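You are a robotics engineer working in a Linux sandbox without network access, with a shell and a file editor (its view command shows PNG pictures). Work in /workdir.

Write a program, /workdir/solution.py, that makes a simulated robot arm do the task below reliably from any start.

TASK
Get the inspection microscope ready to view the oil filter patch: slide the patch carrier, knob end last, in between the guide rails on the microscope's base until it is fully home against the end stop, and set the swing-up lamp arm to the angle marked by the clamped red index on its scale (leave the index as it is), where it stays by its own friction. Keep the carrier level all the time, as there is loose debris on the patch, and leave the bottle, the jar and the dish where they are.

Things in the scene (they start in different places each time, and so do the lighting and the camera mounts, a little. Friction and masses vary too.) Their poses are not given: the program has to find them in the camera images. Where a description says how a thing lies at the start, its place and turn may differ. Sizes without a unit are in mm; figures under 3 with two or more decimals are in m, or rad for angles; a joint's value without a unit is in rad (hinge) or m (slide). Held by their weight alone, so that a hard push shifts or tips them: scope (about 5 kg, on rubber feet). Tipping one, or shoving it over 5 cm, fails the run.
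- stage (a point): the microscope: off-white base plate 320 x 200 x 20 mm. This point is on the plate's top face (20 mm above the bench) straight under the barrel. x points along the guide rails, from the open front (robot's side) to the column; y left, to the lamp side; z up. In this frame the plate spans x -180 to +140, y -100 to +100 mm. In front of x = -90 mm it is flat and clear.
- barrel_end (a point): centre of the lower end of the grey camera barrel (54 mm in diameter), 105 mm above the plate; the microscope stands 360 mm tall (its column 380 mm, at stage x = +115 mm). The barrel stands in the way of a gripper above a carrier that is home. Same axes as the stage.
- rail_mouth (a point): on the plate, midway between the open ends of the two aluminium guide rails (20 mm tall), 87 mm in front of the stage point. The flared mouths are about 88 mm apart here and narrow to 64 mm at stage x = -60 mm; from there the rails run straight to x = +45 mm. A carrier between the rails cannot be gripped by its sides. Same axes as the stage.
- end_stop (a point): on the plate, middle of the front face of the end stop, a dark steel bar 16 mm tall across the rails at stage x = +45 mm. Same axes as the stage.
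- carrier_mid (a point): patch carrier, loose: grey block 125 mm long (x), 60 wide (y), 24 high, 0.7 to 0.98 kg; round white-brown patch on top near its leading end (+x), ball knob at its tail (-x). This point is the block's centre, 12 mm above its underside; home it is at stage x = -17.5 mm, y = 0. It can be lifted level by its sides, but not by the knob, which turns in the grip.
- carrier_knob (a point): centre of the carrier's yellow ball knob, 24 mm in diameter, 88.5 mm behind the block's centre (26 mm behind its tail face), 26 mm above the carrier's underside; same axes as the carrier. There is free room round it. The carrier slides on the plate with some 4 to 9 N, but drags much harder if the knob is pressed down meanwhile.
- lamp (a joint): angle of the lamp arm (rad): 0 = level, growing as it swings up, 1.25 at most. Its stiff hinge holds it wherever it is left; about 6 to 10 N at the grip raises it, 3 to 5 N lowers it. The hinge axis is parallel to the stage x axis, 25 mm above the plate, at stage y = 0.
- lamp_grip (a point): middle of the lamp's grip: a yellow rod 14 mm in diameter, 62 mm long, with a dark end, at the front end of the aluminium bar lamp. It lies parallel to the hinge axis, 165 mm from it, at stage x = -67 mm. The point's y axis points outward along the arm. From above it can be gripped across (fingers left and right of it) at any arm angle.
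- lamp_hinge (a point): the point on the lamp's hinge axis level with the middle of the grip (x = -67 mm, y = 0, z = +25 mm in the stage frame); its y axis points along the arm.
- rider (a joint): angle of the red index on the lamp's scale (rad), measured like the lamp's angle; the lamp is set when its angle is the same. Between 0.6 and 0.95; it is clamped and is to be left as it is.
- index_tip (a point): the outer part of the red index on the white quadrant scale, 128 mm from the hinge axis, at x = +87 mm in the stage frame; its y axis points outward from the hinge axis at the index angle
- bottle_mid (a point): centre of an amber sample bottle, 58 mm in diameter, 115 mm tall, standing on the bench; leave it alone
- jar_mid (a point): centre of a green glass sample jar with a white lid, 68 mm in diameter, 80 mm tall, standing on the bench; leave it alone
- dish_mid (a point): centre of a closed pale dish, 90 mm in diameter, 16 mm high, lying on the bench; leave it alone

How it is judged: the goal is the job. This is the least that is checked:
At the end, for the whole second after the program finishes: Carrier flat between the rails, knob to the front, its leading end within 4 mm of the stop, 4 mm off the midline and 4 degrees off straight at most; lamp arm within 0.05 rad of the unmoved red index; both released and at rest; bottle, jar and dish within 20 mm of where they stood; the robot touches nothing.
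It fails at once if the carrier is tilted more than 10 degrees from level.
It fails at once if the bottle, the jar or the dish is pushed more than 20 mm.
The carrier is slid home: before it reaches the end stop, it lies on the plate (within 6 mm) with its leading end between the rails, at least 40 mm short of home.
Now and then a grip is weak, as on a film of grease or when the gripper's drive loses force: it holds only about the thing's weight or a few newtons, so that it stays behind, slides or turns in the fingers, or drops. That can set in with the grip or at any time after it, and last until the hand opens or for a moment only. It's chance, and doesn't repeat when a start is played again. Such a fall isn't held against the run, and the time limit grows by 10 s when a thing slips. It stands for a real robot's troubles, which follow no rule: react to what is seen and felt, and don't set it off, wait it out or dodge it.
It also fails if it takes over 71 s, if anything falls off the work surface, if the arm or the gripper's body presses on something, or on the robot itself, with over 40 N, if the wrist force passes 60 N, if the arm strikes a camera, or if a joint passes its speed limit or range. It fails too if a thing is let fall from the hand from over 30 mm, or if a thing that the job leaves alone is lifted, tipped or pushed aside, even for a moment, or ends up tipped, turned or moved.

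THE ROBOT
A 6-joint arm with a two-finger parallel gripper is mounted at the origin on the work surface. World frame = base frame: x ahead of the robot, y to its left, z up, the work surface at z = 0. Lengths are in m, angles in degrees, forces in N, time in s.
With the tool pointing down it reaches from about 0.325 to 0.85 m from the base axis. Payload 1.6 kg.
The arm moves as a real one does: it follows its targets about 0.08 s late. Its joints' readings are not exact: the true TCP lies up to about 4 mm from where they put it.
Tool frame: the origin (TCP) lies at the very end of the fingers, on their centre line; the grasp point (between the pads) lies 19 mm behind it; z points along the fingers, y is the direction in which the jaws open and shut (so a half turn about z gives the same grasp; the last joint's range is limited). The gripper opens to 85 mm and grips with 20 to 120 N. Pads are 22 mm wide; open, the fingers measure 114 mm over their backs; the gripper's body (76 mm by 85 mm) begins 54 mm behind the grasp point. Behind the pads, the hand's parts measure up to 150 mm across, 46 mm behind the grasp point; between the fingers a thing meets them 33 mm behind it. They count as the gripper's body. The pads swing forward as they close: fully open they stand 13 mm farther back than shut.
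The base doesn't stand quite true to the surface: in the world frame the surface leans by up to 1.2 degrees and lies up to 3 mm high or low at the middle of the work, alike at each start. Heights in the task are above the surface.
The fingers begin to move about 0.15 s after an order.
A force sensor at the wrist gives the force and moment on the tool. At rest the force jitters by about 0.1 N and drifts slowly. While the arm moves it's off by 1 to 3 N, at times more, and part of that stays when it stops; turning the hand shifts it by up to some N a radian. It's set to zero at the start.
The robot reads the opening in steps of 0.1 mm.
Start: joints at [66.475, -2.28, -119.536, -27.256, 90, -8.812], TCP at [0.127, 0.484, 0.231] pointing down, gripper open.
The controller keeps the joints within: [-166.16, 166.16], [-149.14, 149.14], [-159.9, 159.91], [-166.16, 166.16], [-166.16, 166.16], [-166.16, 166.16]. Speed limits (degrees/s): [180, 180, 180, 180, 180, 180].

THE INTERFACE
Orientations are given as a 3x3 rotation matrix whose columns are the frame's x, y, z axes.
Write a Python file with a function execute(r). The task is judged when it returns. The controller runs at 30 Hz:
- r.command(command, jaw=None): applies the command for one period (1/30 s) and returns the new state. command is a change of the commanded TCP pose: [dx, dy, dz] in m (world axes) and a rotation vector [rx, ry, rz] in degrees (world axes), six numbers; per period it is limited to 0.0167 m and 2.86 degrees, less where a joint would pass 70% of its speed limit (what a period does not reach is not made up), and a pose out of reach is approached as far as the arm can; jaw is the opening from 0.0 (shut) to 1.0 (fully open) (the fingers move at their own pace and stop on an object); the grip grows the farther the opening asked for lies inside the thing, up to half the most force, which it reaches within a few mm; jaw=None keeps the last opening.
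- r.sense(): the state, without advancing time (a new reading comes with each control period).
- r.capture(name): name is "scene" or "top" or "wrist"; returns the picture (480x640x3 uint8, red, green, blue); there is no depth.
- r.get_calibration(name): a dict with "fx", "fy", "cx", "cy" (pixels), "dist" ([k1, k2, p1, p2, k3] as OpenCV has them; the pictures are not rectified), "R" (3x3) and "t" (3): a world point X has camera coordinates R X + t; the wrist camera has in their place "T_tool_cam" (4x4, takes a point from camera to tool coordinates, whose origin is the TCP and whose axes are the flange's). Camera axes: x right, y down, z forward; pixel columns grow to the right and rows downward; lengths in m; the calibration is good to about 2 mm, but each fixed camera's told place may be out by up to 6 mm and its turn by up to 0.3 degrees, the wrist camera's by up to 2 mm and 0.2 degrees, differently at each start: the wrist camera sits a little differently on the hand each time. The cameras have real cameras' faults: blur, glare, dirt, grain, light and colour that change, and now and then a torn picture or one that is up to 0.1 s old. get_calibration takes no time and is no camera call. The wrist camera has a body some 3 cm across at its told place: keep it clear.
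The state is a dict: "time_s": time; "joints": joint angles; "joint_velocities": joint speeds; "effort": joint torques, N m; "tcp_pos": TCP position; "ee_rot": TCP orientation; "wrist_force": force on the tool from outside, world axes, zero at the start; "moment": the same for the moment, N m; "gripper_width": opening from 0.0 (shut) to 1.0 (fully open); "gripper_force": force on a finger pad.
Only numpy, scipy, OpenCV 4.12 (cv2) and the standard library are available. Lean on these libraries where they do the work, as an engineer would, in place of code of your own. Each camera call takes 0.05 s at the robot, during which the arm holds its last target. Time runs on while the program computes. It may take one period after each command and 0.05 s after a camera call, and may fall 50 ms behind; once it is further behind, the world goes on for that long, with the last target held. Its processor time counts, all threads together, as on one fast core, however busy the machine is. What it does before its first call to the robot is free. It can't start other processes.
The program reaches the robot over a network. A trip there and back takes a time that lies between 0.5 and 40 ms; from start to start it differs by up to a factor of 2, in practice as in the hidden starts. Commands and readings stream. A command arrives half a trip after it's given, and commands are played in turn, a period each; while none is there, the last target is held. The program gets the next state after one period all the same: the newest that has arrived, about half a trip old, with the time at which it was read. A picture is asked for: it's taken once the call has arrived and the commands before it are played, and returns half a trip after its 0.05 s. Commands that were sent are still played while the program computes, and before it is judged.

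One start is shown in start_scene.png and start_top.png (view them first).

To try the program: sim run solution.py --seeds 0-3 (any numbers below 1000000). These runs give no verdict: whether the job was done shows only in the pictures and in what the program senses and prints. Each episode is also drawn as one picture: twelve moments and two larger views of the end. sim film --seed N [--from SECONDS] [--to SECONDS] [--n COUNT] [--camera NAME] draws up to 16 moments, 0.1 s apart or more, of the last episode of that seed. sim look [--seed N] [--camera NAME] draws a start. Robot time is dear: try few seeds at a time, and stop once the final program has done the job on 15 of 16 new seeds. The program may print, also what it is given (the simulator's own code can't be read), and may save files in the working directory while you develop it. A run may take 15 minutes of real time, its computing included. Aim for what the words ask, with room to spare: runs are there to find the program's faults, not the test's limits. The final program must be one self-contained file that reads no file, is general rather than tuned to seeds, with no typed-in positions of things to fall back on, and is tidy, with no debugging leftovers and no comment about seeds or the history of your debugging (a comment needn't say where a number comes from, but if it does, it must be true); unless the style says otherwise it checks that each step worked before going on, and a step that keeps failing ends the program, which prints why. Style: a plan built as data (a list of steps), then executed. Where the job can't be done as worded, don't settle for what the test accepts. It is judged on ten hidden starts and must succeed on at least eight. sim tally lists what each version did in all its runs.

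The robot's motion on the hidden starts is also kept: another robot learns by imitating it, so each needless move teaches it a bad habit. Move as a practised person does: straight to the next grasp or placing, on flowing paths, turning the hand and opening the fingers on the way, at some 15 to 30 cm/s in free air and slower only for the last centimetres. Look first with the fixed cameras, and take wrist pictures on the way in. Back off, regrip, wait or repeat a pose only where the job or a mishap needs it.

View /workdir/start_scene.png

View /workdir/start_top.png

```bash
cd /workdir; ls -la; sim --help; sim run --help; sim look --help; sim film --help; nproc; python3 -V
```

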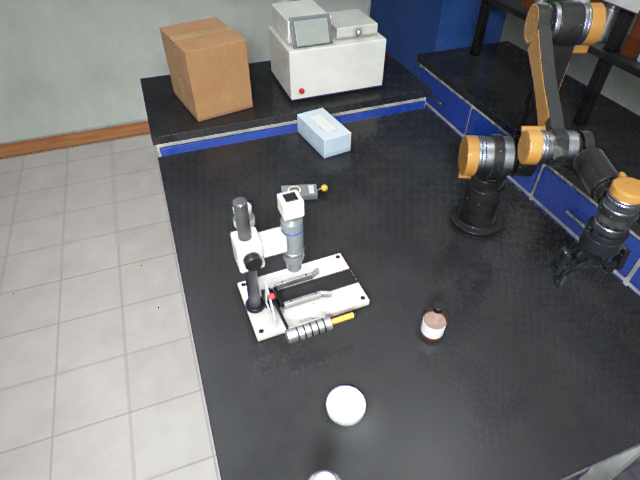

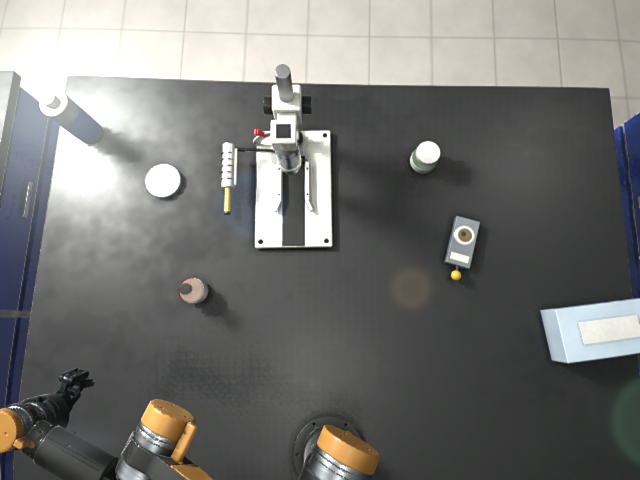

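```text
total 704
drwxr-xr-x  3 agent agent   4096 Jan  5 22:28 .
drwxr-xr-x 23 root  root    4096 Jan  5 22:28 ..
drwxr-xr-x  2 agent agent   4096 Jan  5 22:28 pics
-rw-r--r--  1 agent agent 414322 Jan  1  1970 start_scene.png
-rw-r--r--  1 agent agent 288770 Jan  1  1970 start_top.png
usage: sim [-h] {run,look,film,tally} ...

positional arguments:
  {run,look,film,tally}

options:
  -h, --help            show this help message and exit
usage: sim run [-h] [--seeds SEEDS] [--film] program

positional arguments:
  program

options:
  -h, --help     show this help message and exit
  --seeds SEEDS
  --film
usage: sim look [-h] [--seed SEED] [--camera CAMERA]

options:
  -h, --help       show this help message and exit
  --seed SEED
  --camera CAMERA
usage: sim film [-h] [--seed SEED] [--from START] [--to STOP] [--n N]
                [--camera CAMERA]

options:
  -h, --help       show this help message and exit
  --seed SEED
  --from START
  --to STOP
  --n N
  --camera CAMERA
4
Python 3.13.15
```

```bash
cd /workdir; mkdir -p d; cat > grab.py <<'E'
import numpy as np, cv2, pickle, time, os
def execute(r):
    s=r.sense()
    D={'s':s}
    for n in ['scene','top','wrist']:
        D[n]=[r.capture(n) for _ in range(3)]; D['c'+n]=r.get_calibration(n)
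    k=len([f for f in os.listdir('/workdir/d') if f.startswith('g')])
    pickle.dump(D,open(f'/workdir/d/g{int(time.time()*1000)}_{os.getpid()}.pk','wb'))
    print(os.getpid(),s,[D['c'+n] for n in ['scene','top','wrist']], r.sense()['time_s'])
E
time sim run grab.py --seeds 0-1; ls d pics; sim look --seed 2 --camera top; sim tally
```

```text
seed 0: ran (1.95 s)
  peaks (forces smoothed over 0.04 s; joint_speed as a share of its limit): {'wrist_N': 0.01, 'joint_speed': 0.0}
  printed:
    862 {'time_s': 0.0, 'joints': array([  66.40721854,   -2.27946732, -119.53798425,  -27.12433844,
             89.9984382 ,   -8.81452627]), 'joint_velocities': array([ 0.01945685, -0.02875868, -0.00989446,  0.02301325, -0.06531455,
           -0.01745725]), 'effort': array([ 2.06522067e-01, -1.96476580e+01,  1.97360076e+01, -4.33917006e+00,
            2.05748871e-02,  1.70479287e-02]), 'tcp_pos': array([0.12734966, 0.48296509, 0.2308151 ]), 'ee_rot': array([[ 2.55077724e-01,  9.66920122e-01, -9.12308677e-04],
           [ 9.66917773e-01, -2.55079139e-01, -2.15701608e-03],
           [-2.31837317e-03, -3.31920722e-04, -9.99997257e-01]]), 'wrist_force': array([0., 0., 0.]), 'moment': array([-3.03537853e-05, -4.27087456e-04,  2.58349644e-04]), 'gripper_force': 0.0, 'gripper_width': 1.000327868852459} [{'fx': 460.74666666666667, 'fy': 460.88666666666666, 'cx': 322.03999999999996, 'cy': 240.0533333333333, 'dist': array([0., 0., 0., 0., 0.]), 'R': array([[-0.93441339,  0.3561445 , -0.0057197 ],
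           [ 0.25107331,  0.64717883, -0.71980675],
           [-0.25265355, -0.67403313, -0.69415094]]), 't': array([ 0.48893502, -0.08123124,  1.52294191])}, {'fx': 479.2, 'fy': 479.2, 'cx': 321.4, 'cy': 210.7, 'dist': array([ 0.16, -0.22,  0.  ,  0.  ,  0.  ]), 'R': array([[-0.02469692, -0.99963864,  0.01061351],
           [-0.97430584,  0.02169083, -0.22418217],
           [ 0.22387095, -0.01587741, -0.97448946]]), 't': array([0.02664003, 0.5619737 , 1.1489598 ])}, {'fx': 434.15999999999997, 'fy': 435.4266666666666, 'cx': 319.5, 'cy': 239.5, 'dist': array([-0.08095,  0.06   ,  0.     ,  0.     ,  0.     ]), 'T_tool_cam': array([[-2.53340432e-04, -9.47683867e-01, -3.19210314e-01,
             8.26185152e-02],
           [ 9.99999667e-01, -4.87654315e-04,  6.54119774e-04,
            -1.81077654e-02],
           [-7.75563044e-04, -3.19210042e-01,  9.47683675e-01,
            -1.42528910e-01],
           [ 0.00000000e+00,  0.00000000e+00,  0.00000000e+00,
             1.00000000e+00]])}] 0.6417
seed 1: ran (1.92 s)
  peaks (forces smoothed over 0.04 s; joint_speed as a share of its limit): {'wrist_N': 0.01, 'joint_speed': 0.0}
  printed:
    865 {'time_s': 0.0, 'joints': array([  66.40835413,   -2.27842659, -119.53956795,  -27.1254688 ,
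             89.99875899,   -8.81152255]), 'joint_velocities': array([-0.02272344,  0.00097548, -0.00089814,  0.0458607 ,  0.05206002,
            0.03576459]), 'effort': array([  0.21574668, -19.70343921,  19.75706137,  -4.33285278,
             0.06758145,   0.0396457 ]), 'tcp_pos': array([0.1273364 , 0.4829623 , 0.23079609]), 'ee_rot': array([[ 2.55109226e-01,  9.66911796e-01, -9.27832881e-04],
           [ 9.66909402e-01, -2.55110685e-01, -2.17869001e-03],
           [-2.34330115e-03, -3.41326414e-04, -9.99997196e-01]]), 'wrist_force': array([0., 0., 0.]), 'moment': array([0.00495019, 0.00329993, 0.00186528]), 'gripper_force': 0.0, 'gripper_width': 1.000327868852459} [{'fx': 460.74666666666667, 'fy': 460.88666666666666, 'cx': 322.03999999999996, 'cy': 240.0533333333333, 'dist': array([0., 0., 0., 0., 0.]), 'R': array([[-0.92976068,  0.36806119, -0.00871969],
           [ 0.26027247,  0.64035531, -0.72263636],
           [-0.2603907 , -0.67414837, -0.69117339]]), 't': array([ 0.48901371, -0.09196524,  1.48616879])}, {'fx': 479.2, 'fy': 479.2, 'cx': 321.4, 'cy': 210.7, 'dist': array([ 0.16, -0.22,  0.  ,  0.  ,  0.  ]), 'R': array([[-0.03944205, -0.99921312,  0.0041792 ],
           [-0.97229132,  0.03741422, -0.23075909],
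           [ 0.23042115, -0.01316501, -0.97300194]]), 't': array([0.04863506, 0.55552577, 1.17036004])}, {'fx': 434.15999999999997, 'fy': 435.4266666666666, 'cx': 319.5, 'cy': 239.5, 'dist': array([-0.08095,  0.06   ,  0.     ,  0.     ,  0.     ]), 'T_tool_cam': array([[-2.53340432e-04, -9.47683867e-01, -3.19210314e-01,
             8.26183712e-02],
           [ 9.99999667e-01, -4.87654315e-04,  6.54119774e-04,
            -1.81078384e-02],
           [-7.75563044e-04, -3.19210042e-01,  9.47683675e-01,
            -1.42526889e-01],
           [ 0.00000000e+00,  0.00000000e+00,  0.00000000e+00,
             1.00000000e+00]])}] 0.6083
2 run
d:
g1799188110850_862.pk
g1799188111188_865.pk

pics:
picture: /workdir/pics/look_1.png
version 1, grab.py: 2 runs, on seeds 0-1; peak wrist force 0 N, highest fall 0 mm, largest shift of a thing to be left alone 0 mm
The program as it stands hasn't run.

real	0m8.481s
user	0m0.038s
sys	0m0.004s
```

```bash
cd /workdir; sed -i 's/^    print(os.getpid.*/    print(os.getpid())/' grab.py; sim run grab.py --seeds 2-15 > g.log; python3 - <<'E'
import re,glob,os,pickle,cv2,numpy as np
t=open('g.log').read()
m=re.findall(r'seed (\d+):.*?printed:\s+(\d+)',t,re.S)+[('0','862'),('1','865')]
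for s,p in m:
    os.rename(glob.glob(f'd/g*_{p}.pk')[0],f'd/s{s}.pk')
for n in ['top','scene']:
  for k in range(2):
    ims=[pickle.load(open(f'd/s{s}.pk','rb'))[n][0][...,::-1] for s in range(8*k,8*k+8)]+[pickle.load(open(f'd/s{k}.pk','rb'))['wrist'][0][...,::-1]]
    cv2.imwrite(f'm_{n}{k}.png',np.vstack([np.hstack(ims[i*3:i*3+3]) for i in range(3)]))
E
ls pics; tail -5 g.log
```

View /workdir/m_top0.png

View /workdir/m_top1.png

View /workdir/m_scene0.png

```text
look_1.png
seed 15: ran (1.99 s)
  peaks (forces smoothed over 0.04 s; joint_speed as a share of its limit): {'wrist_N': 0.01, 'joint_speed': 0.0}
  printed:
    7909
14 run
```

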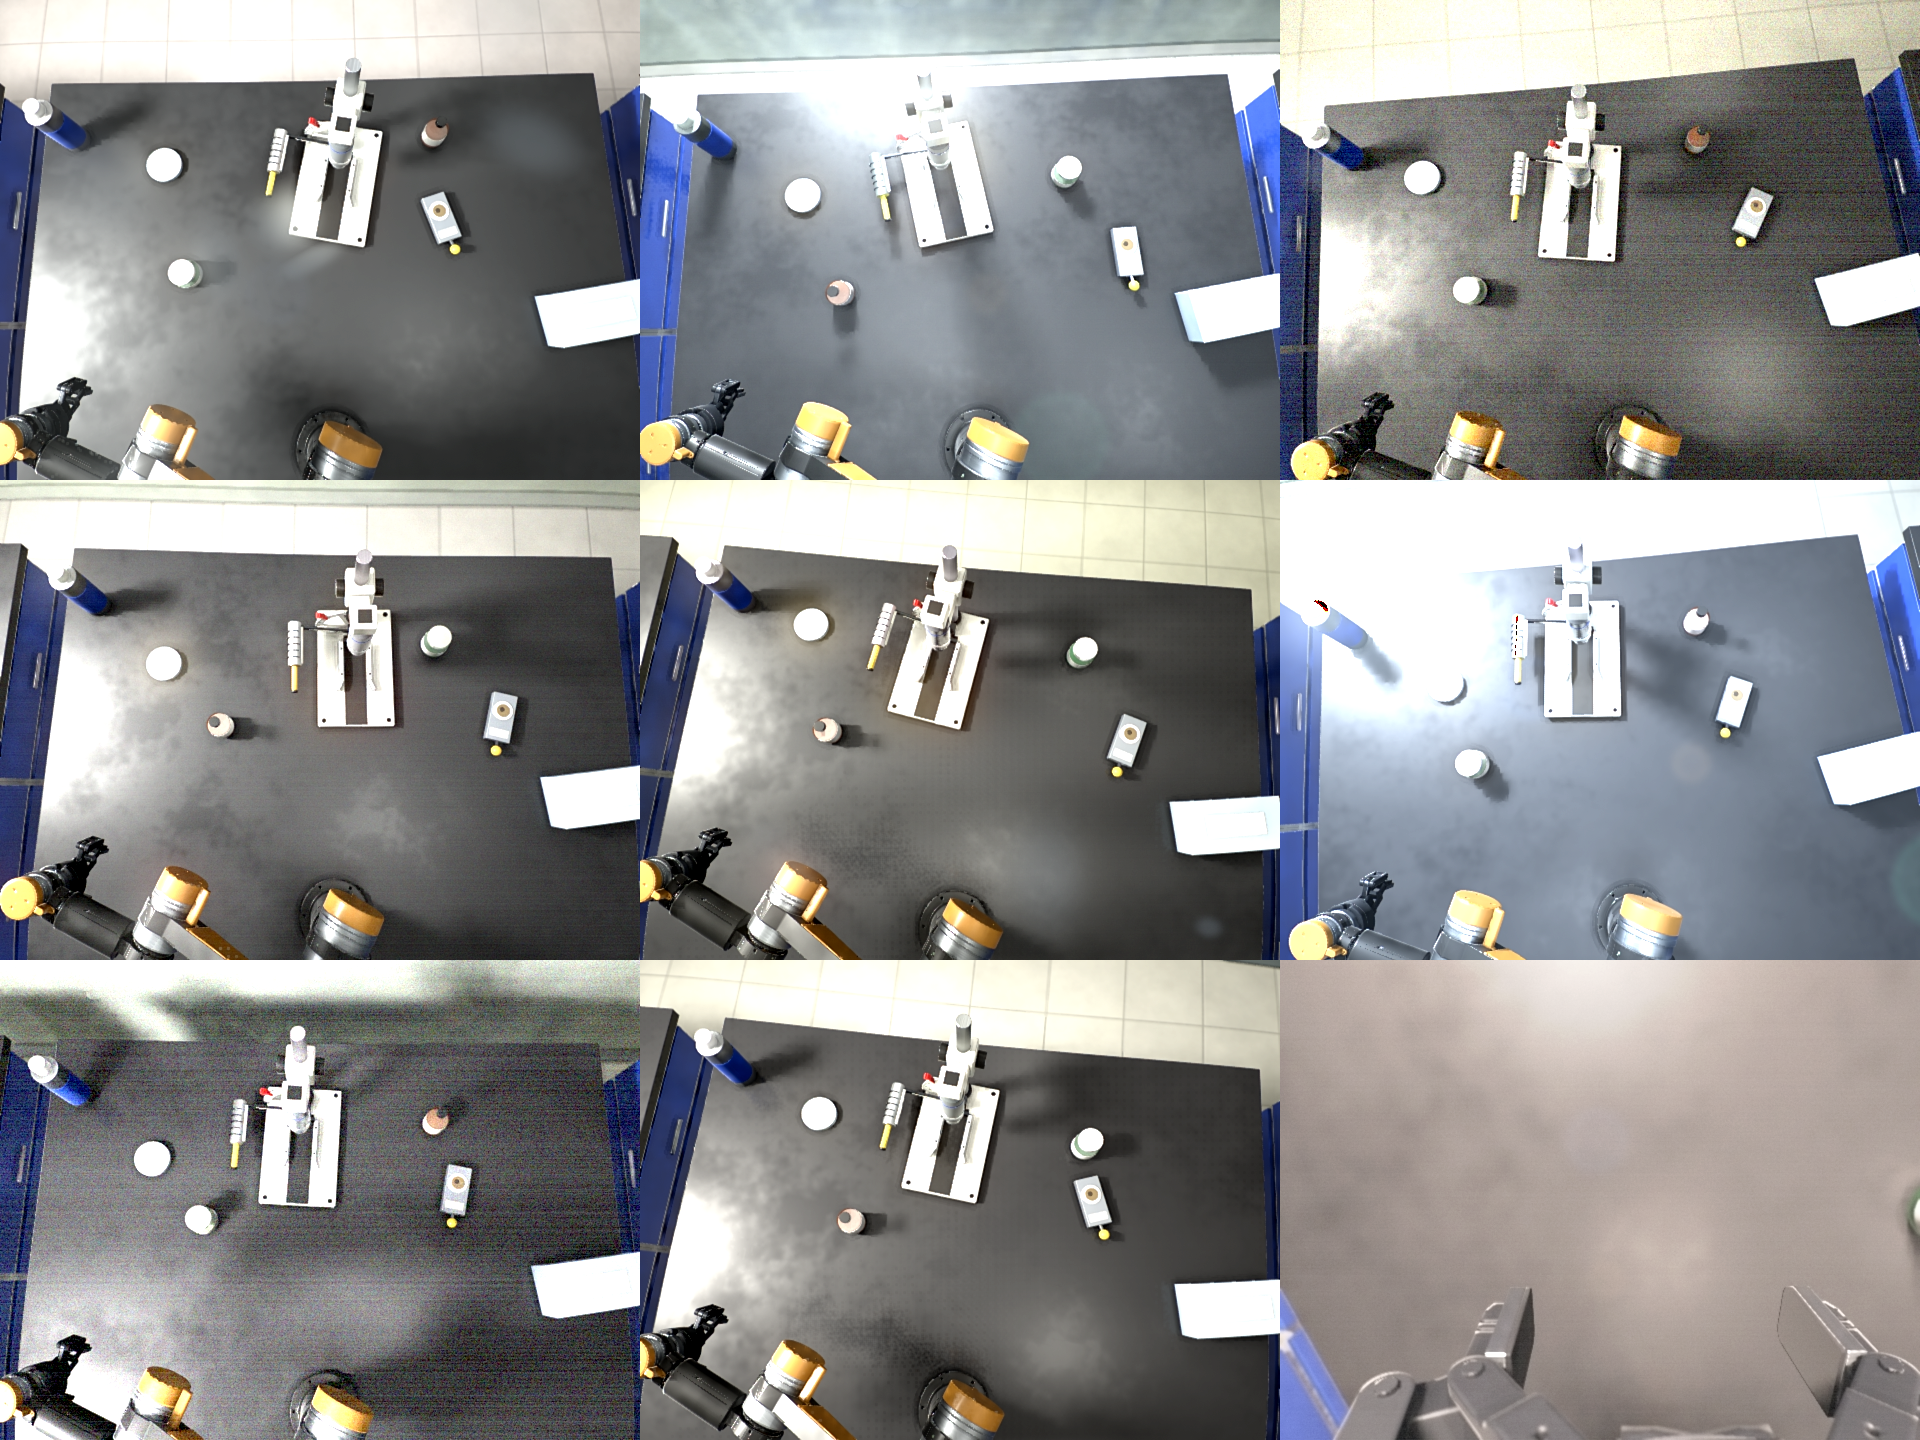

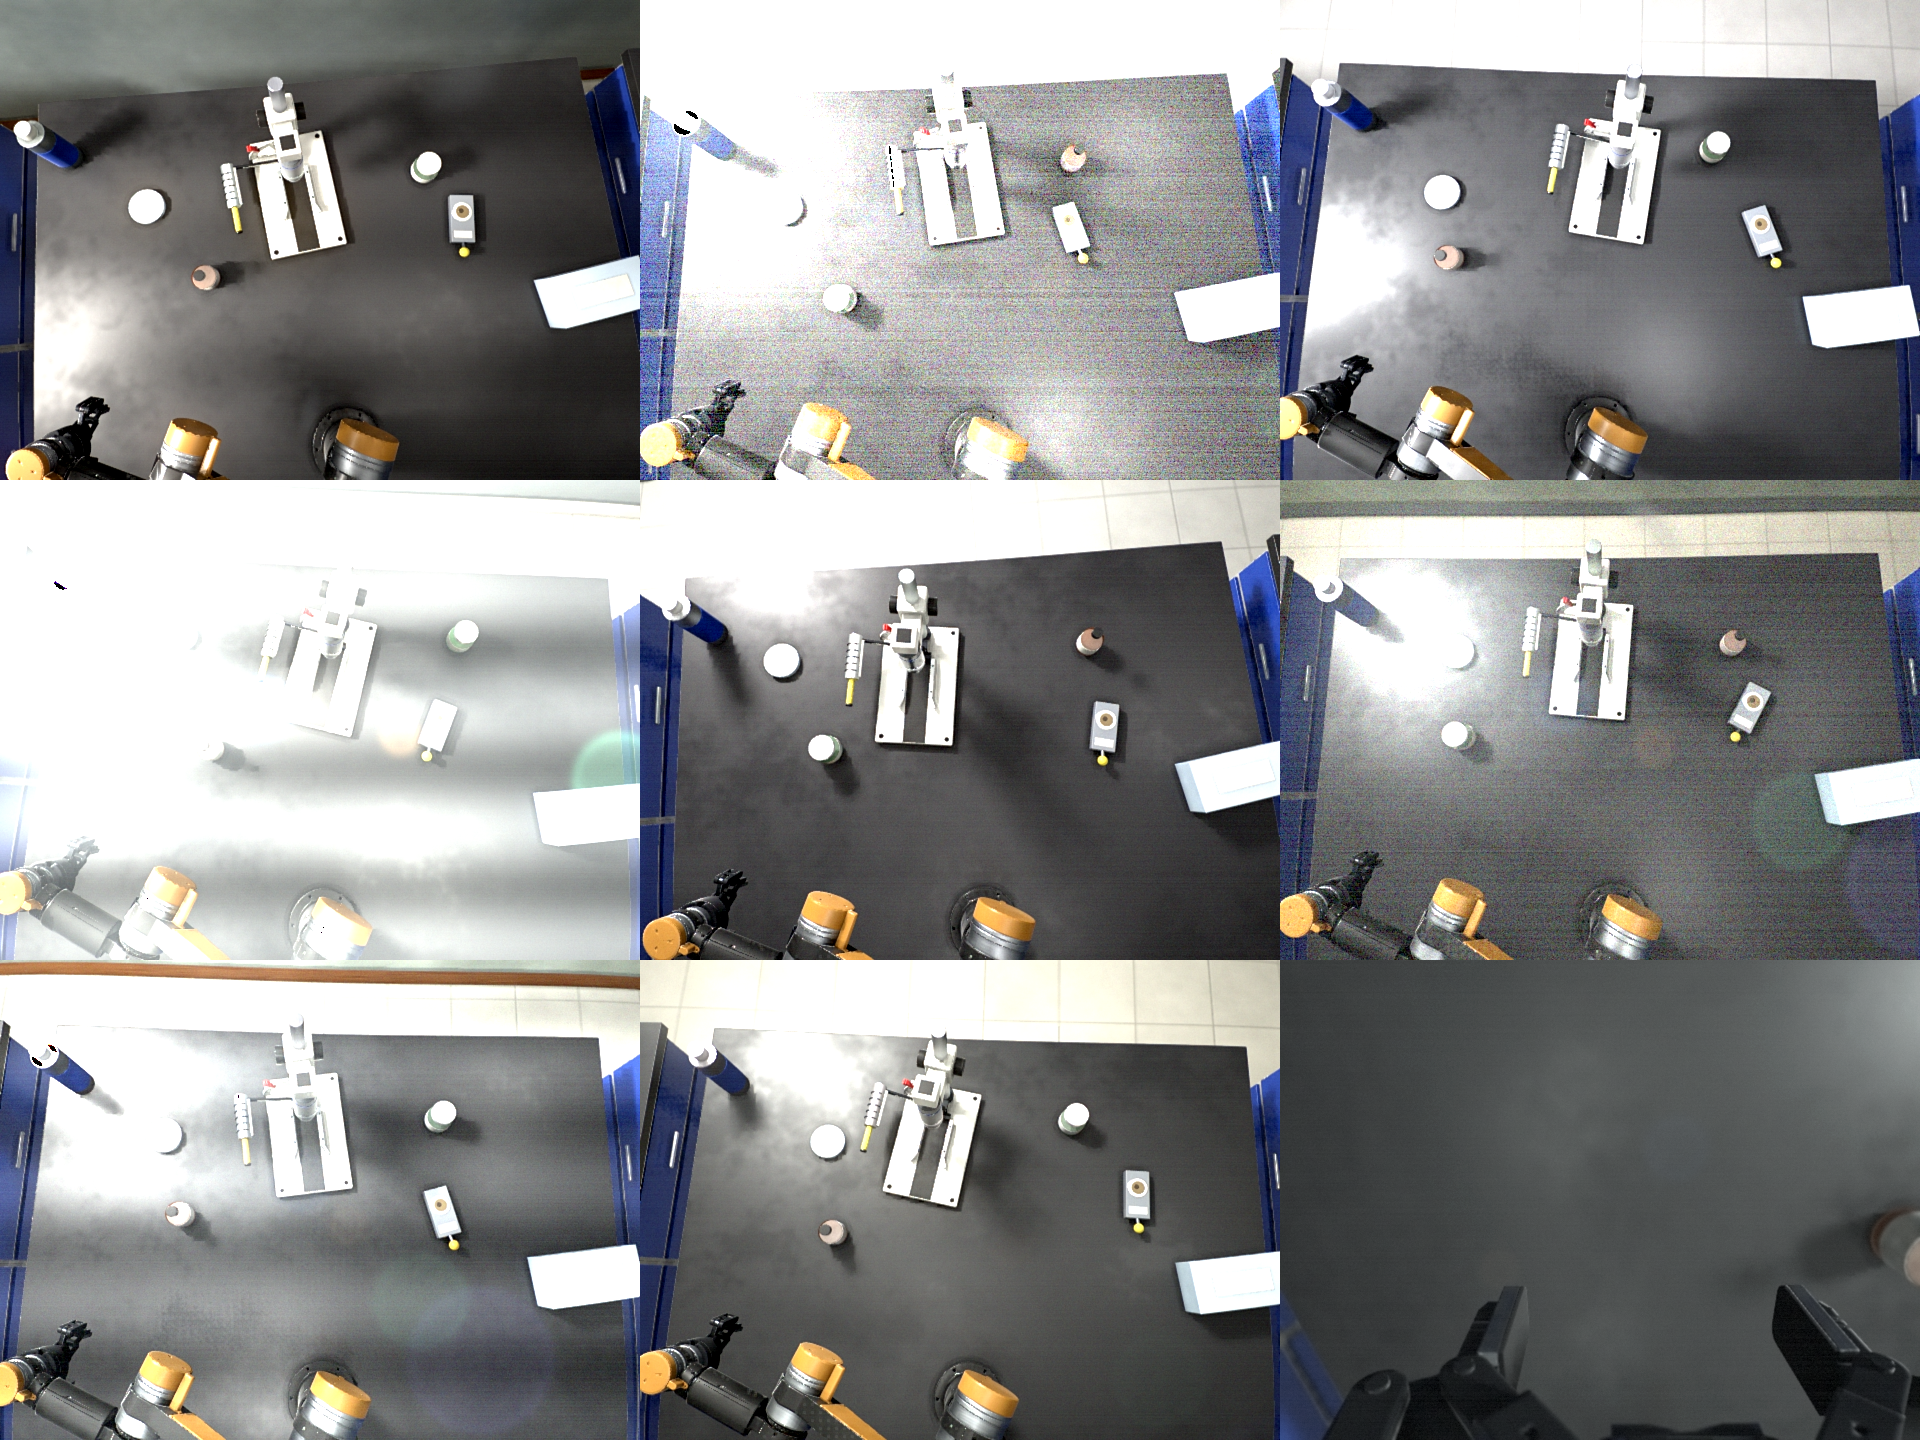

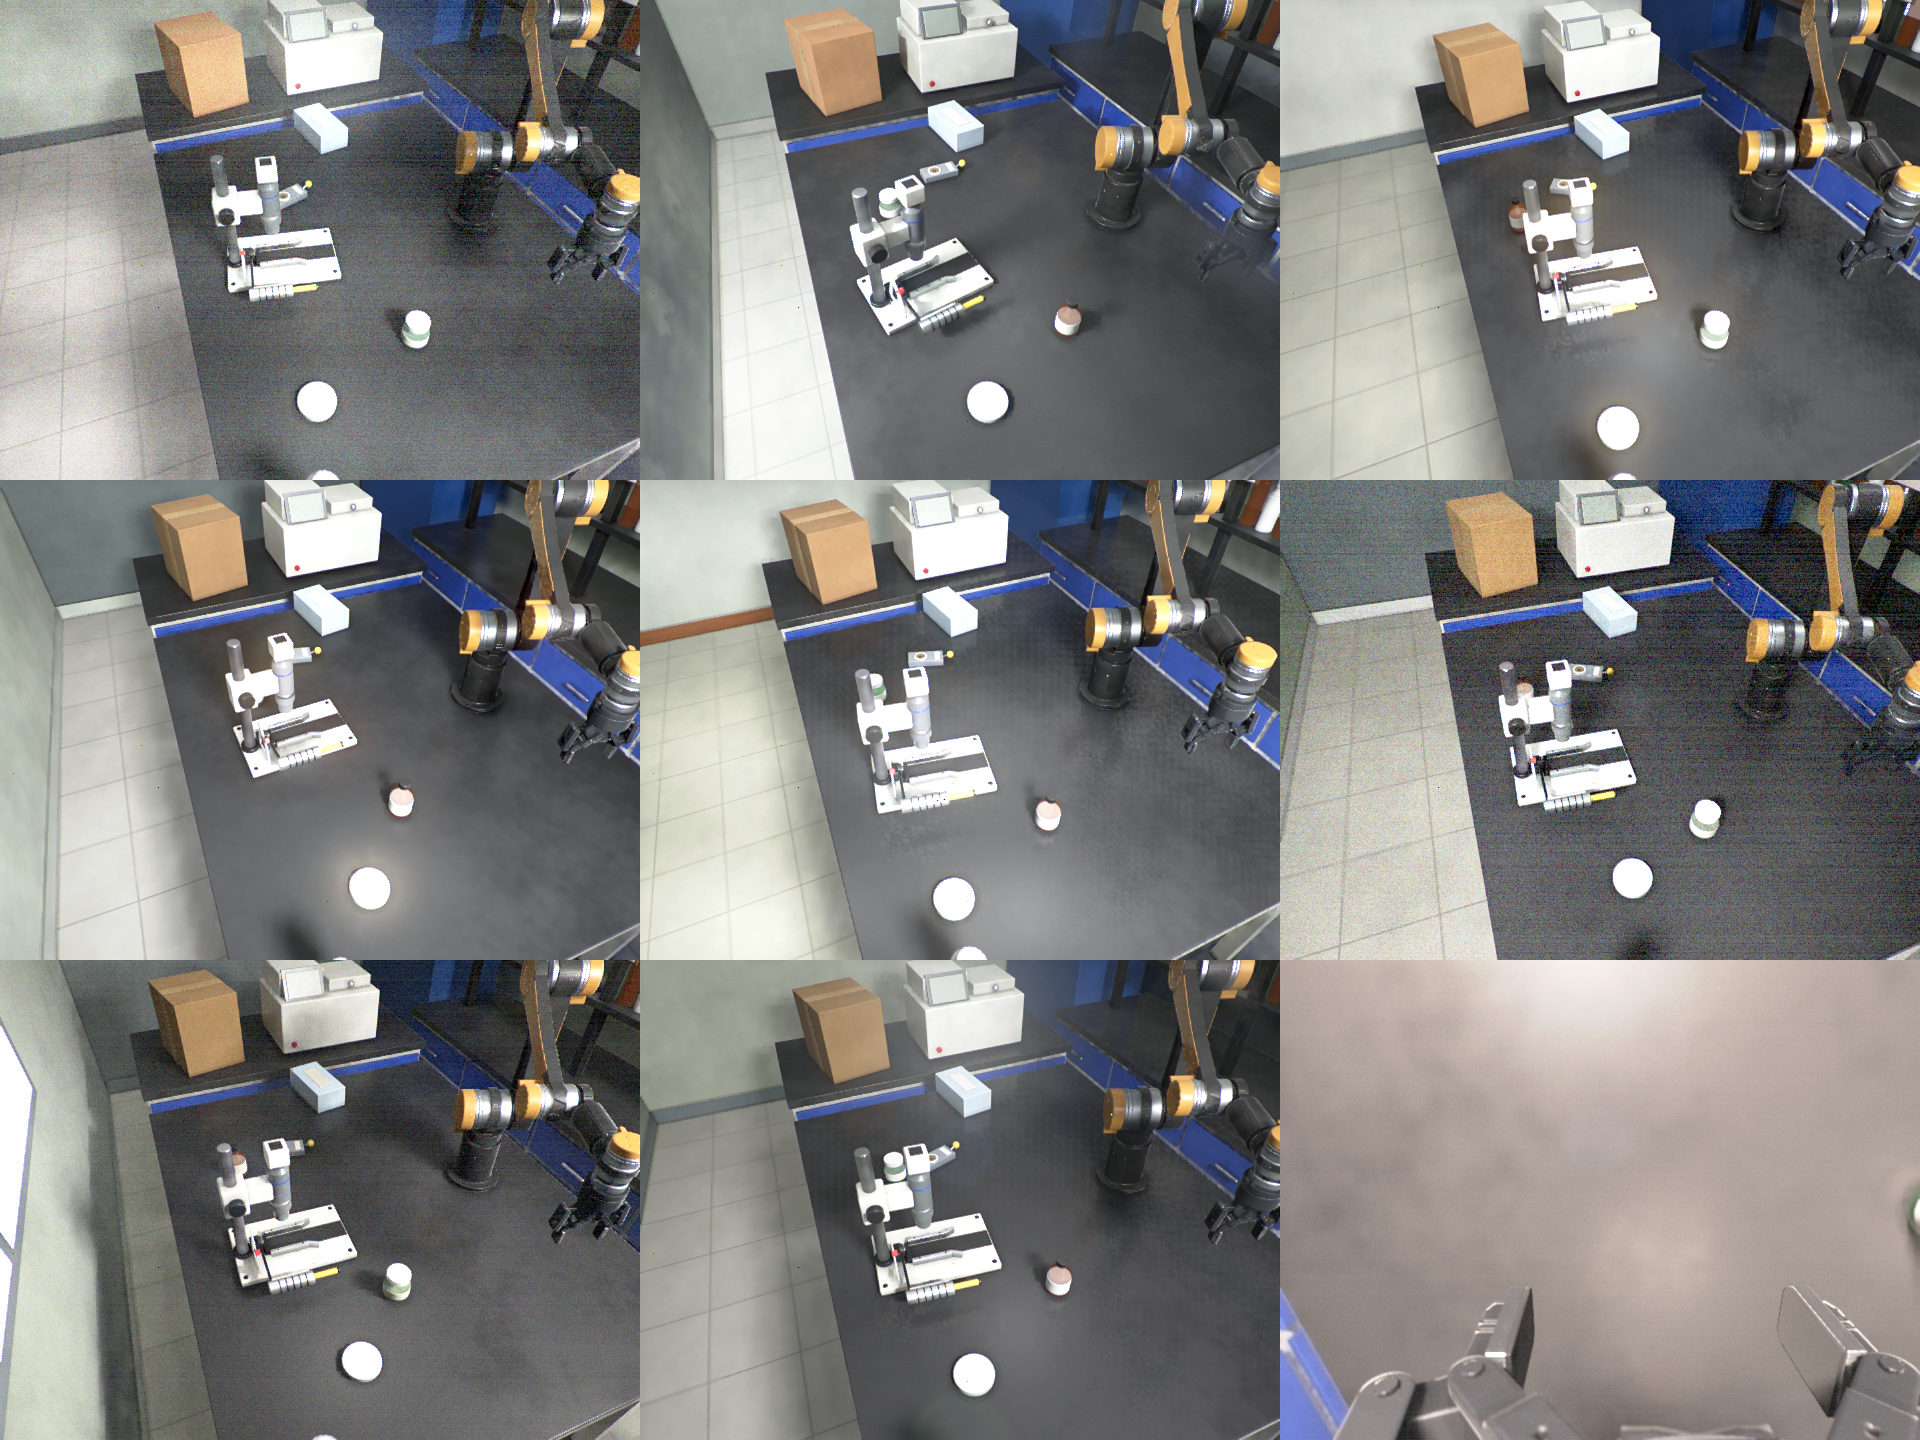

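```bash
cd /workdir; python3 - <<'E'
import pickle,cv2,numpy as np
L=lambda s:pickle.load(open(f'd/s{s}.pk','rb'))
z=lambda im,x,y,w=200:cv2.resize(im[y:y+w,x:x+w,::-1],(640,640),interpolation=cv2.INTER_CUBIC)
a=[z(L(8)['top'][0],190,70),z(L(12)['top'][0],170,80),z(L(11)['top'][2],250,90)]
b=[z(L(8)['scene'][0],190,150),z(L(12)['scene'][0],190,160),z(L(11)['scene'][0],190,140)]
cv2.imwrite('z.png',np.vstack([np.hstack(a),np.hstack(b)]))
for s in range(16):
    D=L(s); print(s,[int(i.mean()) for i in D['top']],[(-D[c]['R'].T@D[c]['t']).round(3) for c in ['ctop','cscene']])
E
```

View /workdir/z.png

```text
0 [133, 134, 133] [array([0.291, 0.033, 1.245]), array([0.862, 0.905, 1.001])]
1 [155, 155, 155] [array([0.272, 0.043, 1.267]), array([0.866, 0.881, 0.965])]
2 [134, 131, 134] [array([0.284, 0.06 , 1.274]), array([0.881, 0.912, 0.986])]
3 [131, 132, 132] [array([0.298, 0.044, 1.273]), array([0.881, 0.896, 0.989])]
4 [131, 131, 134] [array([0.275, 0.031, 1.268]), array([0.877, 0.92 , 0.989])]
5 [175, 175, 175] [array([0.284, 0.054, 1.256]), array([0.869, 0.892, 0.989])]
6 [122, 124, 123] [array([0.311, 0.028, 1.259]), array([0.864, 0.897, 0.995])]
7 [127, 128, 127] [array([0.272, 0.034, 1.25 ]), array([0.855, 0.889, 0.964])]
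8 [92, 92, 91] [array([0.304, 0.052, 1.263]), array([0.894, 0.903, 0.963])]
9 [198, 198, 198] [array([0.284, 0.043, 1.271]), array([0.87 , 0.912, 0.974])]
10 [135, 135, 134] [array([0.31 , 0.036, 1.276]), array([0.866, 0.91 , 0.986])]
11 [230, 228, 228] [array([0.28 , 0.036, 1.277]), array([0.857, 0.921, 0.986])]
12 [119, 117, 118] [array([0.292, 0.052, 1.258]), array([0.868, 0.91 , 0.998])]
13 [132, 132, 131] [array([0.308, 0.04 , 1.273]), array([0.887, 0.904, 0.99 ])]
14 [154, 137, 139] [array([0.304, 0.043, 1.264]), array([0.881, 0.894, 0.981])]
15 [125, 125, 125] [array([0.281, 0.048, 1.271]), array([0.864, 0.88 , 0.973])]
```

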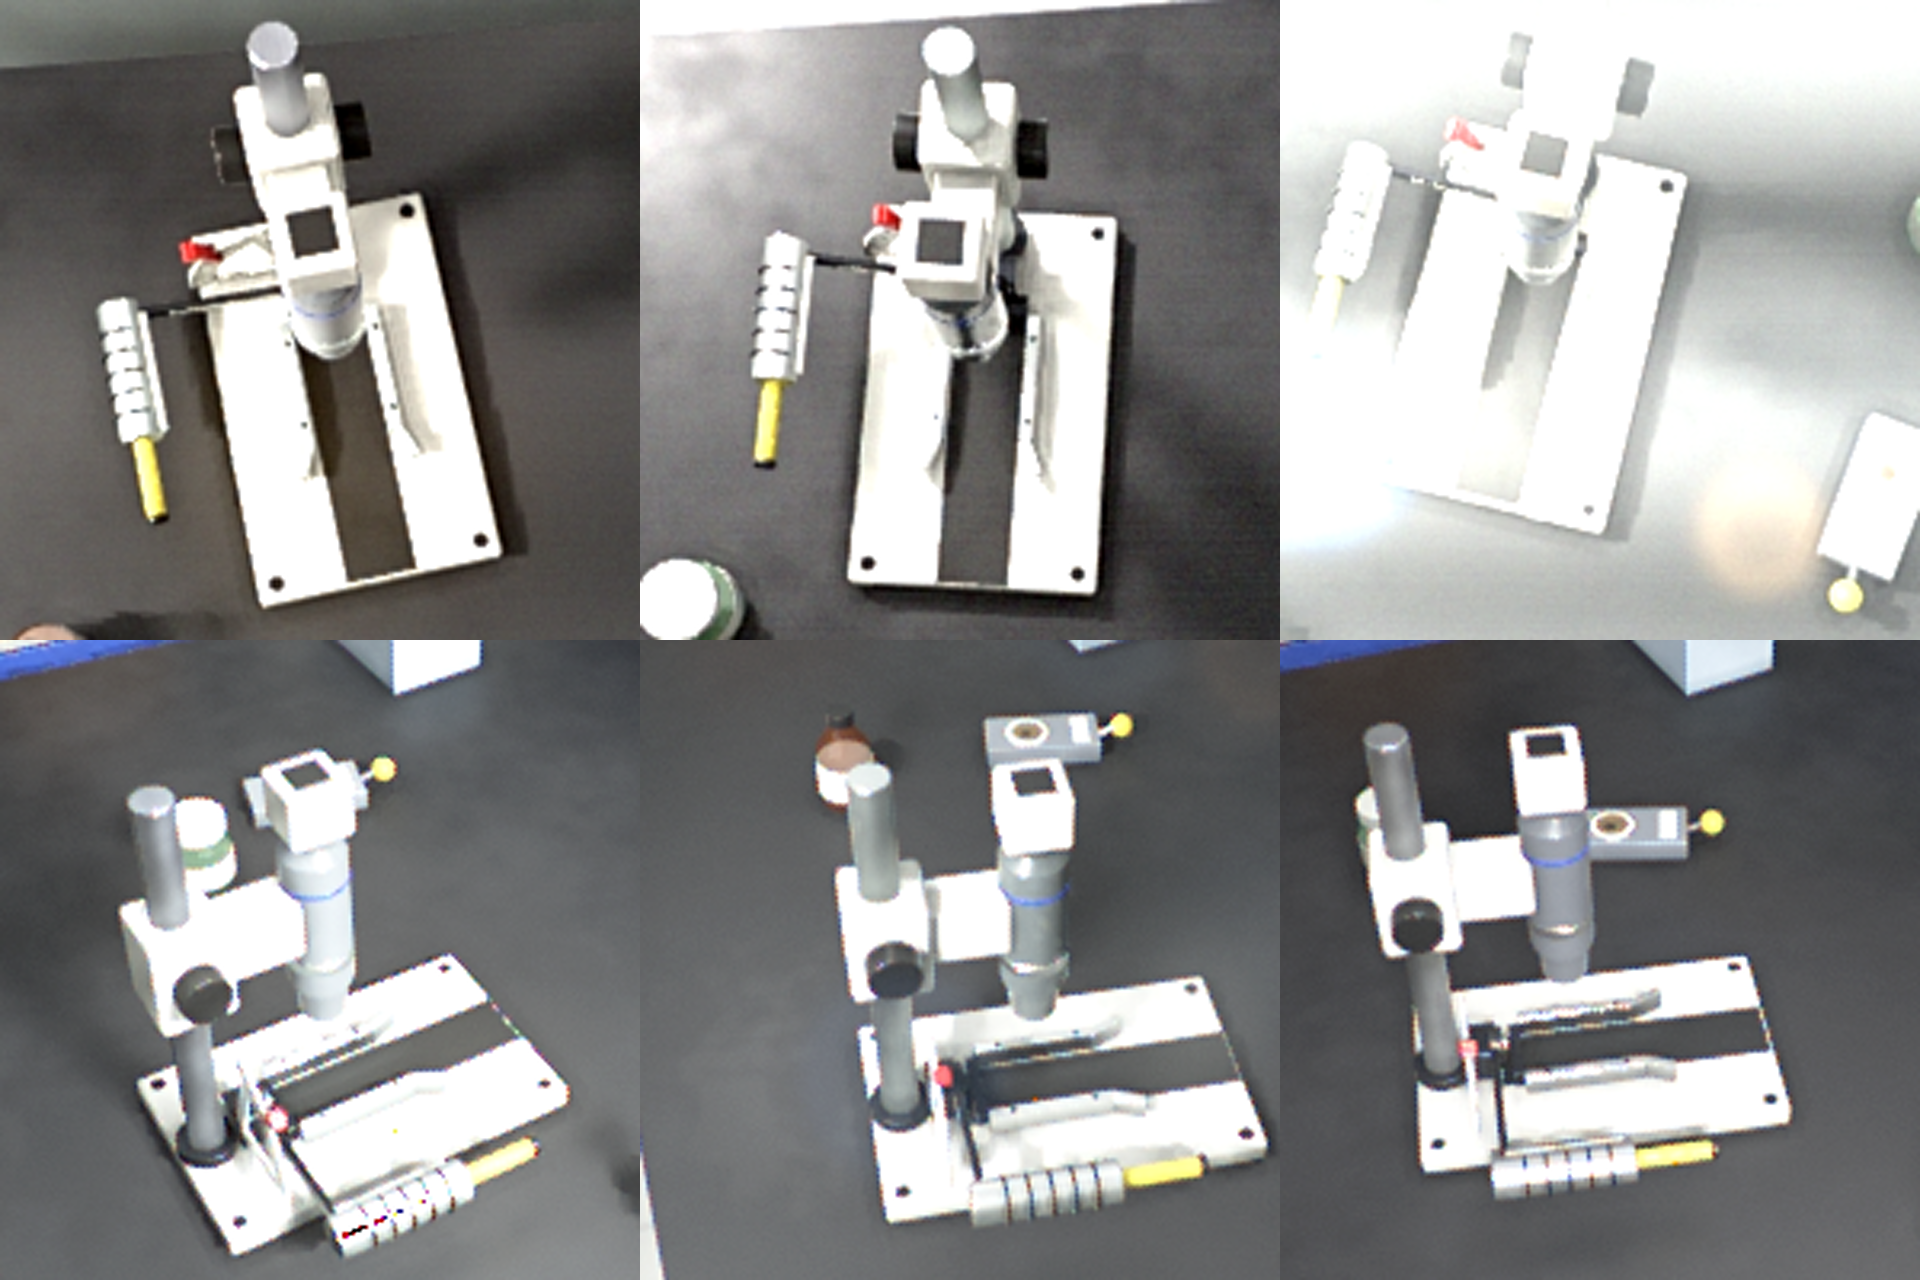

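```bash
cd /workdir; cat > vis.py <<'E'
import cv2
import numpy as np
from scipy.optimize import least_squares
from scipy.spatial.transform import Rotation

cv2.setNumThreads(1)
MM = 1e-3

def pose(xyz=(0, 0, 0), rotvec=(0, 0, 0)):
    T = np.eye(4)
    T[:3, :3] = cv2.Rodrigues(np.array(rotvec, float))[0]
    T[:3, 3] = xyz
    return T

def apply(T, points):
    return np.asarray(points) @ T[:3, :3].T + T[:3, 3]

class View:
    def __init__(self, image, cal, tool=None):
        self.rgb = image.astype(np.float32)
        self.grey = cv2.GaussianBlur(cv2.cvtColor(self.rgb, cv2.COLOR_RGB2GRAY), (0, 0), 0.8)
        self.K = np.array([[cal["fx"], 0, cal["cx"]], [0, cal["fy"], cal["cy"]], [0, 0, 1]])
        self.dist = np.asarray(cal["dist"], float)
        if tool is None:
            self.from_world = np.eye(4)
            self.from_world[:3] = np.column_stack([cal["R"], cal["t"]])
        else:
            self.from_world = np.linalg.inv(tool @ cal["T_tool_cam"])

    def project(self, points):
        p = apply(self.from_world, points)
        xy = p[..., :2] / np.maximum(p[..., 2:], 0.01)
        r2 = np.minimum((xy ** 2).sum(-1, keepdims=True), 1.0)
        return xy * (1 + self.dist[0] * r2 + self.dist[1] * r2 ** 2) * np.diag(self.K)[:2] + self.K[:2, 2]

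def sample(image, pixels):
    return cv2.remap(image, pixels.astype(np.float32), None, cv2.INTER_LINEAR, borderMode=cv2.BORDER_REPLICATE)

def outline(segments, z, spacing=4):
    """brighter on the left"""
    P, D = [], []
    for x0, y0, x1, y1 in segments:
        a, b = np.array([x0, y0, z], float), np.array([x1, y1, z], float)
        length = np.linalg.norm(b - a)
        n = max(1, round(length / spacing))
        P.append(a + np.outer((np.arange(n) + 0.5) / n, b - a))
        D.append(np.tile((b - a) / length, (n, 1)))
    return np.vstack(P) * MM, np.vstack(D)
W=28
PLATE = outline([(-174, -100, 134, -100), (134, 100, -174, 100), (-180, 94, -180, 34), (-180, -34, -180, -94),
   (140,-94,140,-40),(140,40,140,94),(-176, W, -92, W), (-92, -W, -176, -W)], 0)
CARRIER = outline([(-60,-30,60,-30),(62.5,-27,62.5,27),(60,30,-60,30),(-62.5,27,-62.5,-27)],24)

CELL=0.004
def search(views, model, height, yaws, knob=None):
    xs, ys = np.arange(0.2, 1.05, CELL), np.arange(-0.7, 0.7, CELL)
    pts, dirs = model
    grid = np.stack(np.broadcast_arrays(xs[:, None], ys[None], height + pts[0, 2]), -1)
    field = 0
    for v in views:
        px = v.project(grid)
        g = sample(v.grey, px)
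        grad = np.dstack([cv2.Sobel(g, -1, 0, 1), cv2.Sobel(g, -1, 1, 0)]) / 8
        grad /= np.linalg.norm(grad, axis=2, keepdims=True) + 5
        c = cv2.blur(sample(v.rgb, px),(3,3))
        yellow = np.clip((c[..., :2].min(2) - c[..., 2] - np.abs(c[...,0]-c[...,1])) / 50, 0, 1)
        field = field + np.dstack([grad, yellow]) / len(views)
    half = int(np.linalg.norm(pts,axis=1).max() / CELL) + 9
    best = (-1, None)
    for yaw in np.radians(yaws):
        T = pose(rotvec=(0, 0, yaw))
        k = np.zeros((2 * half + 1, 2 * half + 1, 3), np.float32)
        i, j, _ = np.rint(apply(T, pts) / CELL).astype(int).T + half
        np.add.at(k, (i, j), np.cross((0, 0, 1), apply(T, dirs)) / len(pts))
        if knob is not None:
            i, j, _ = np.rint(apply(T, knob) / CELL).astype(int) + half
            k[i, j, 2] = 0.3
        _, score, _, (j, i) = cv2.minMaxLoc(cv2.matchTemplate(field, k, cv2.TM_CCORR))
        if score > best[0]:
            best = score, pose((xs[i + half], ys[j + half], height), (0, 0, yaw))
    return best

def find_edges(view, T, model, reach):
    pts, dirs = model
    px = view.project(apply(T, pts))
    along = view.project(apply(T, pts + dirs * MM)) - px
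    scale = np.linalg.norm(along, axis=1, keepdims=True)
    along /= scale+1e-9
    normal = np.column_stack([along[:, 1], -along[:, 0]])
    n = int(np.clip(reach / MM * np.median(scale), 3, 40))
    steps = np.arange(-n - 1, n + 2)
    line = px[:, None] + steps[None, :, None] * normal[:, None]
    prof = np.mean([sample(view.grey, line + s * along[:, None]) for s in (-1.5, 0, 1.5)], 0)
    slope = np.gradient(prof, axis=1)
    k = slope[:, 1:-1].argmax(1) + 1
    a, b, c = (slope[np.arange(len(k)), k + d] for d in (-1, 0, 1))
    off = steps[k] + 0.5 * (c - a) / np.maximum(2 * b - a - c, 1e-3)
    ok = (b > 1.5) & (b >= a) & (b >= c) & ((px > 6) & (px < (634, 474))).all(1)
    return pts[ok], (px + off[:, None] * normal)[ok], normal[ok]

def fit(views, T0, model, reaches=(0.012,0.005,0.002), sig=(.01,.01,.004,.012,.012,.1)):
    x = np.zeros(6); sig=np.array(sig)
    at = lambda x: T0 @ pose(*(x*sig).reshape(2, 3))
    for reach in reaches:
        E = [find_edges(v, at(x), model, reach) for v in views]
        def res(x):
            T = at(x)
            return np.concatenate([((v.project(apply(T, p)) - q) * n).sum(1) for v, (p, q, n) in zip(views, E)])
        w = 1/np.sqrt(1+(res(x)/max(0.7,2*np.median(np.abs(res(x)))))**2)
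        for _ in range(2):
            x = least_squares(lambda x: np.r_[res(x)*w, 2*x], x, method='lm', xtol=1e-3,ftol=1e-3).x
            w = 1/np.sqrt(1+(res(x)/0.7)**2)
    return at(x), np.sum(np.abs(res(x))<1)/len(model[0])/len(views)
def desc(T): return np.r_[T[:3,3]*1000,Rotation.from_matrix(T[:3,:3]).as_euler('ZYX',degrees=True)[0],np.degrees(T[:2,2])].round(1)
def ortho(v,T,x0,x1,y0,y1,z=0,s=.5):
    xs,ys=np.arange(x1,x0,-s),np.arange(y1,y0,-s)
    return sample(v.rgb,v.project(apply(T,np.stack(np.broadcast_arrays(xs[:,None],ys[None],z),-1)*MM)))
E
cat > t1.py <<'E'
from vis import *
import pickle,time
np.set_printoptions(suppress=True,linewidth=200)
A=[];B=[];C=[]
for s in range(16):
    D=pickle.load(open(f'd/s{s}.pk','rb'))
    V=[View(np.median(D[n],0),D['c'+n]) for n in ['top','scene']]
    t=time.process_time()
    a,S=search(V,PLATE,.02,range(-45,46,3)); b,K=search(V,CARRIER,0,range(-90,91,5),(-.0885,0,.026))
    t1=time.process_time()
    S,q=fit(V,S,PLATE);K,q2=fit(V[:1],K,CARRIER)
    t2=time.process_time()
    print(s,round(a,2),desc(S),round(q,2),round(b,2),desc(K),round(q2,2),round(t1-t,2),round(t2-t1,3))
    A.append(ortho(V[0],fit(V[:1],S,PLATE)[0],-200,160,-120,200));B.append(ortho(V[1],fit(V[1:],S,PLATE)[0],-200,160,-120,200));C.append(ortho(V[0],K,-110,70,-50,50,24,.25))
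cv2.imwrite('z.png',np.hstack([np.mean(x,0) for x in (A,B,C)])[...,::-1])
E
python3 t1.py
```

View /workdir/z.png

```text
0 0.71 [661.9 -30.1  23.1 -11.3  -0.1  -0.1] 0.75 0.98 [ 547.9 -295.     0.8   16.7   -0.     0.2] 0.91 0.55 0.034
1 0.64 [684.4  77.1  27.3  10.2  -0.2   0.2] 0.81 0.98 [ 444.6 -395.6    0.6    2.4   -0.     0.2] 0.89 0.56 0.031
2 0.51 [622.6  62.7   8.3  -9.8  -0.5  -0.6] 0.74 0.85 [ 531.1 -387.6    1.6  -32.3   -0.1    0.1] 0.94 0.54 0.03
3 0.68 [641.1 -47.   15.7   1.9  -0.5   0.1] 0.8 1.02 [ 492.9 -424.3    0.9  -13.5   -0.     0.2] 0.61 0.54 0.031
4 0.71 [664.1 100.1  23.1  -9.8   0.2   0.4] 0.79 0.98 [ 482.1 -398.7    0.7  -18.1    0.     0.1] 1.0 0.56 0.029
5 0.72 [686.3  54.4  23.5  -5.    0.3   0.5] 0.71 0.93 [ 499.7 -326.     0.5  -25.9    0.     0.1] 1.0 0.53 0.027
6 0.73 [670.6  67.7  14.4  -2.9   0.1   0.3] 0.74 0.86 [ 529.8 -336.5    1.   -11.4   -0.1    0.1] 0.98 0.53 0.029
7 0.76 [673.   75.2  15.2  -6.3  -0.1   0.1] 0.75 0.98 [ 527.7 -303.7    0.8   18.1   -0.     0.2] 0.74 0.56 0.031
8 0.76 [647.3  64.9  16.1   6.4  -0.2   0.5] 0.74 0.9 [ 513.7 -360.4    1.    -6.3   -0.     0.2] 0.83 0.57 0.045
9 0.64 [679.3  27.2  15.7   5.9  -0.1  -1.2] 0.71 0.91 [ 525.9 -264.1    1.5   13.7   -0.1    0.1] 0.61 0.58 0.03
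10 0.67 [655.2 -26.1  14.7  -8.2  -0.7  -0.1] 0.82 0.95 [ 506.7 -408.2    0.5   19.4   -0.1    0.2] 0.4 0.59 0.029
11 0.6 [650.7  16.8  18.8 -10.9  -0.2  -0.2] 0.63 0.79 [ 493.4 -271.9    1.4  -18.5   -0.1    0.1] 0.8 0.59 0.031
12 0.71 [620.  127.3  18.9  -7.5  -0.4   0.2] 0.73 1.09 [ 445.5 -342.5    0.7  -14.     0.     0.1] 1.0 0.56 0.031
13 0.66 [678.4  52.8  23.4  -5.5  -0.4   0.1] 0.71 0.84 [ 522.  -357.2    0.8  -29.8   -0.     0.1] 1.0 0.57 0.031
14 0.69 [673.4  61.1  14.    8.4  -0.3   0.2] 0.76 1.1 [ 449.1 -295.2    0.8   16.2   -0.     0.1] 1.0 0.56 0.03
15 0.65 [654.1 117.1  14.8 -10.4  -0.5  -0.2] 0.81 1.12 [ 511.8 -419.3    0.7   -1.9   -0.     0.1] 0.93 0.59 0.029
[ WARN:0@13.042] global loadsave.cpp:1063 imwrite_ Unsupported depth image for selected encoder is fallbacked to CV_8U.
```

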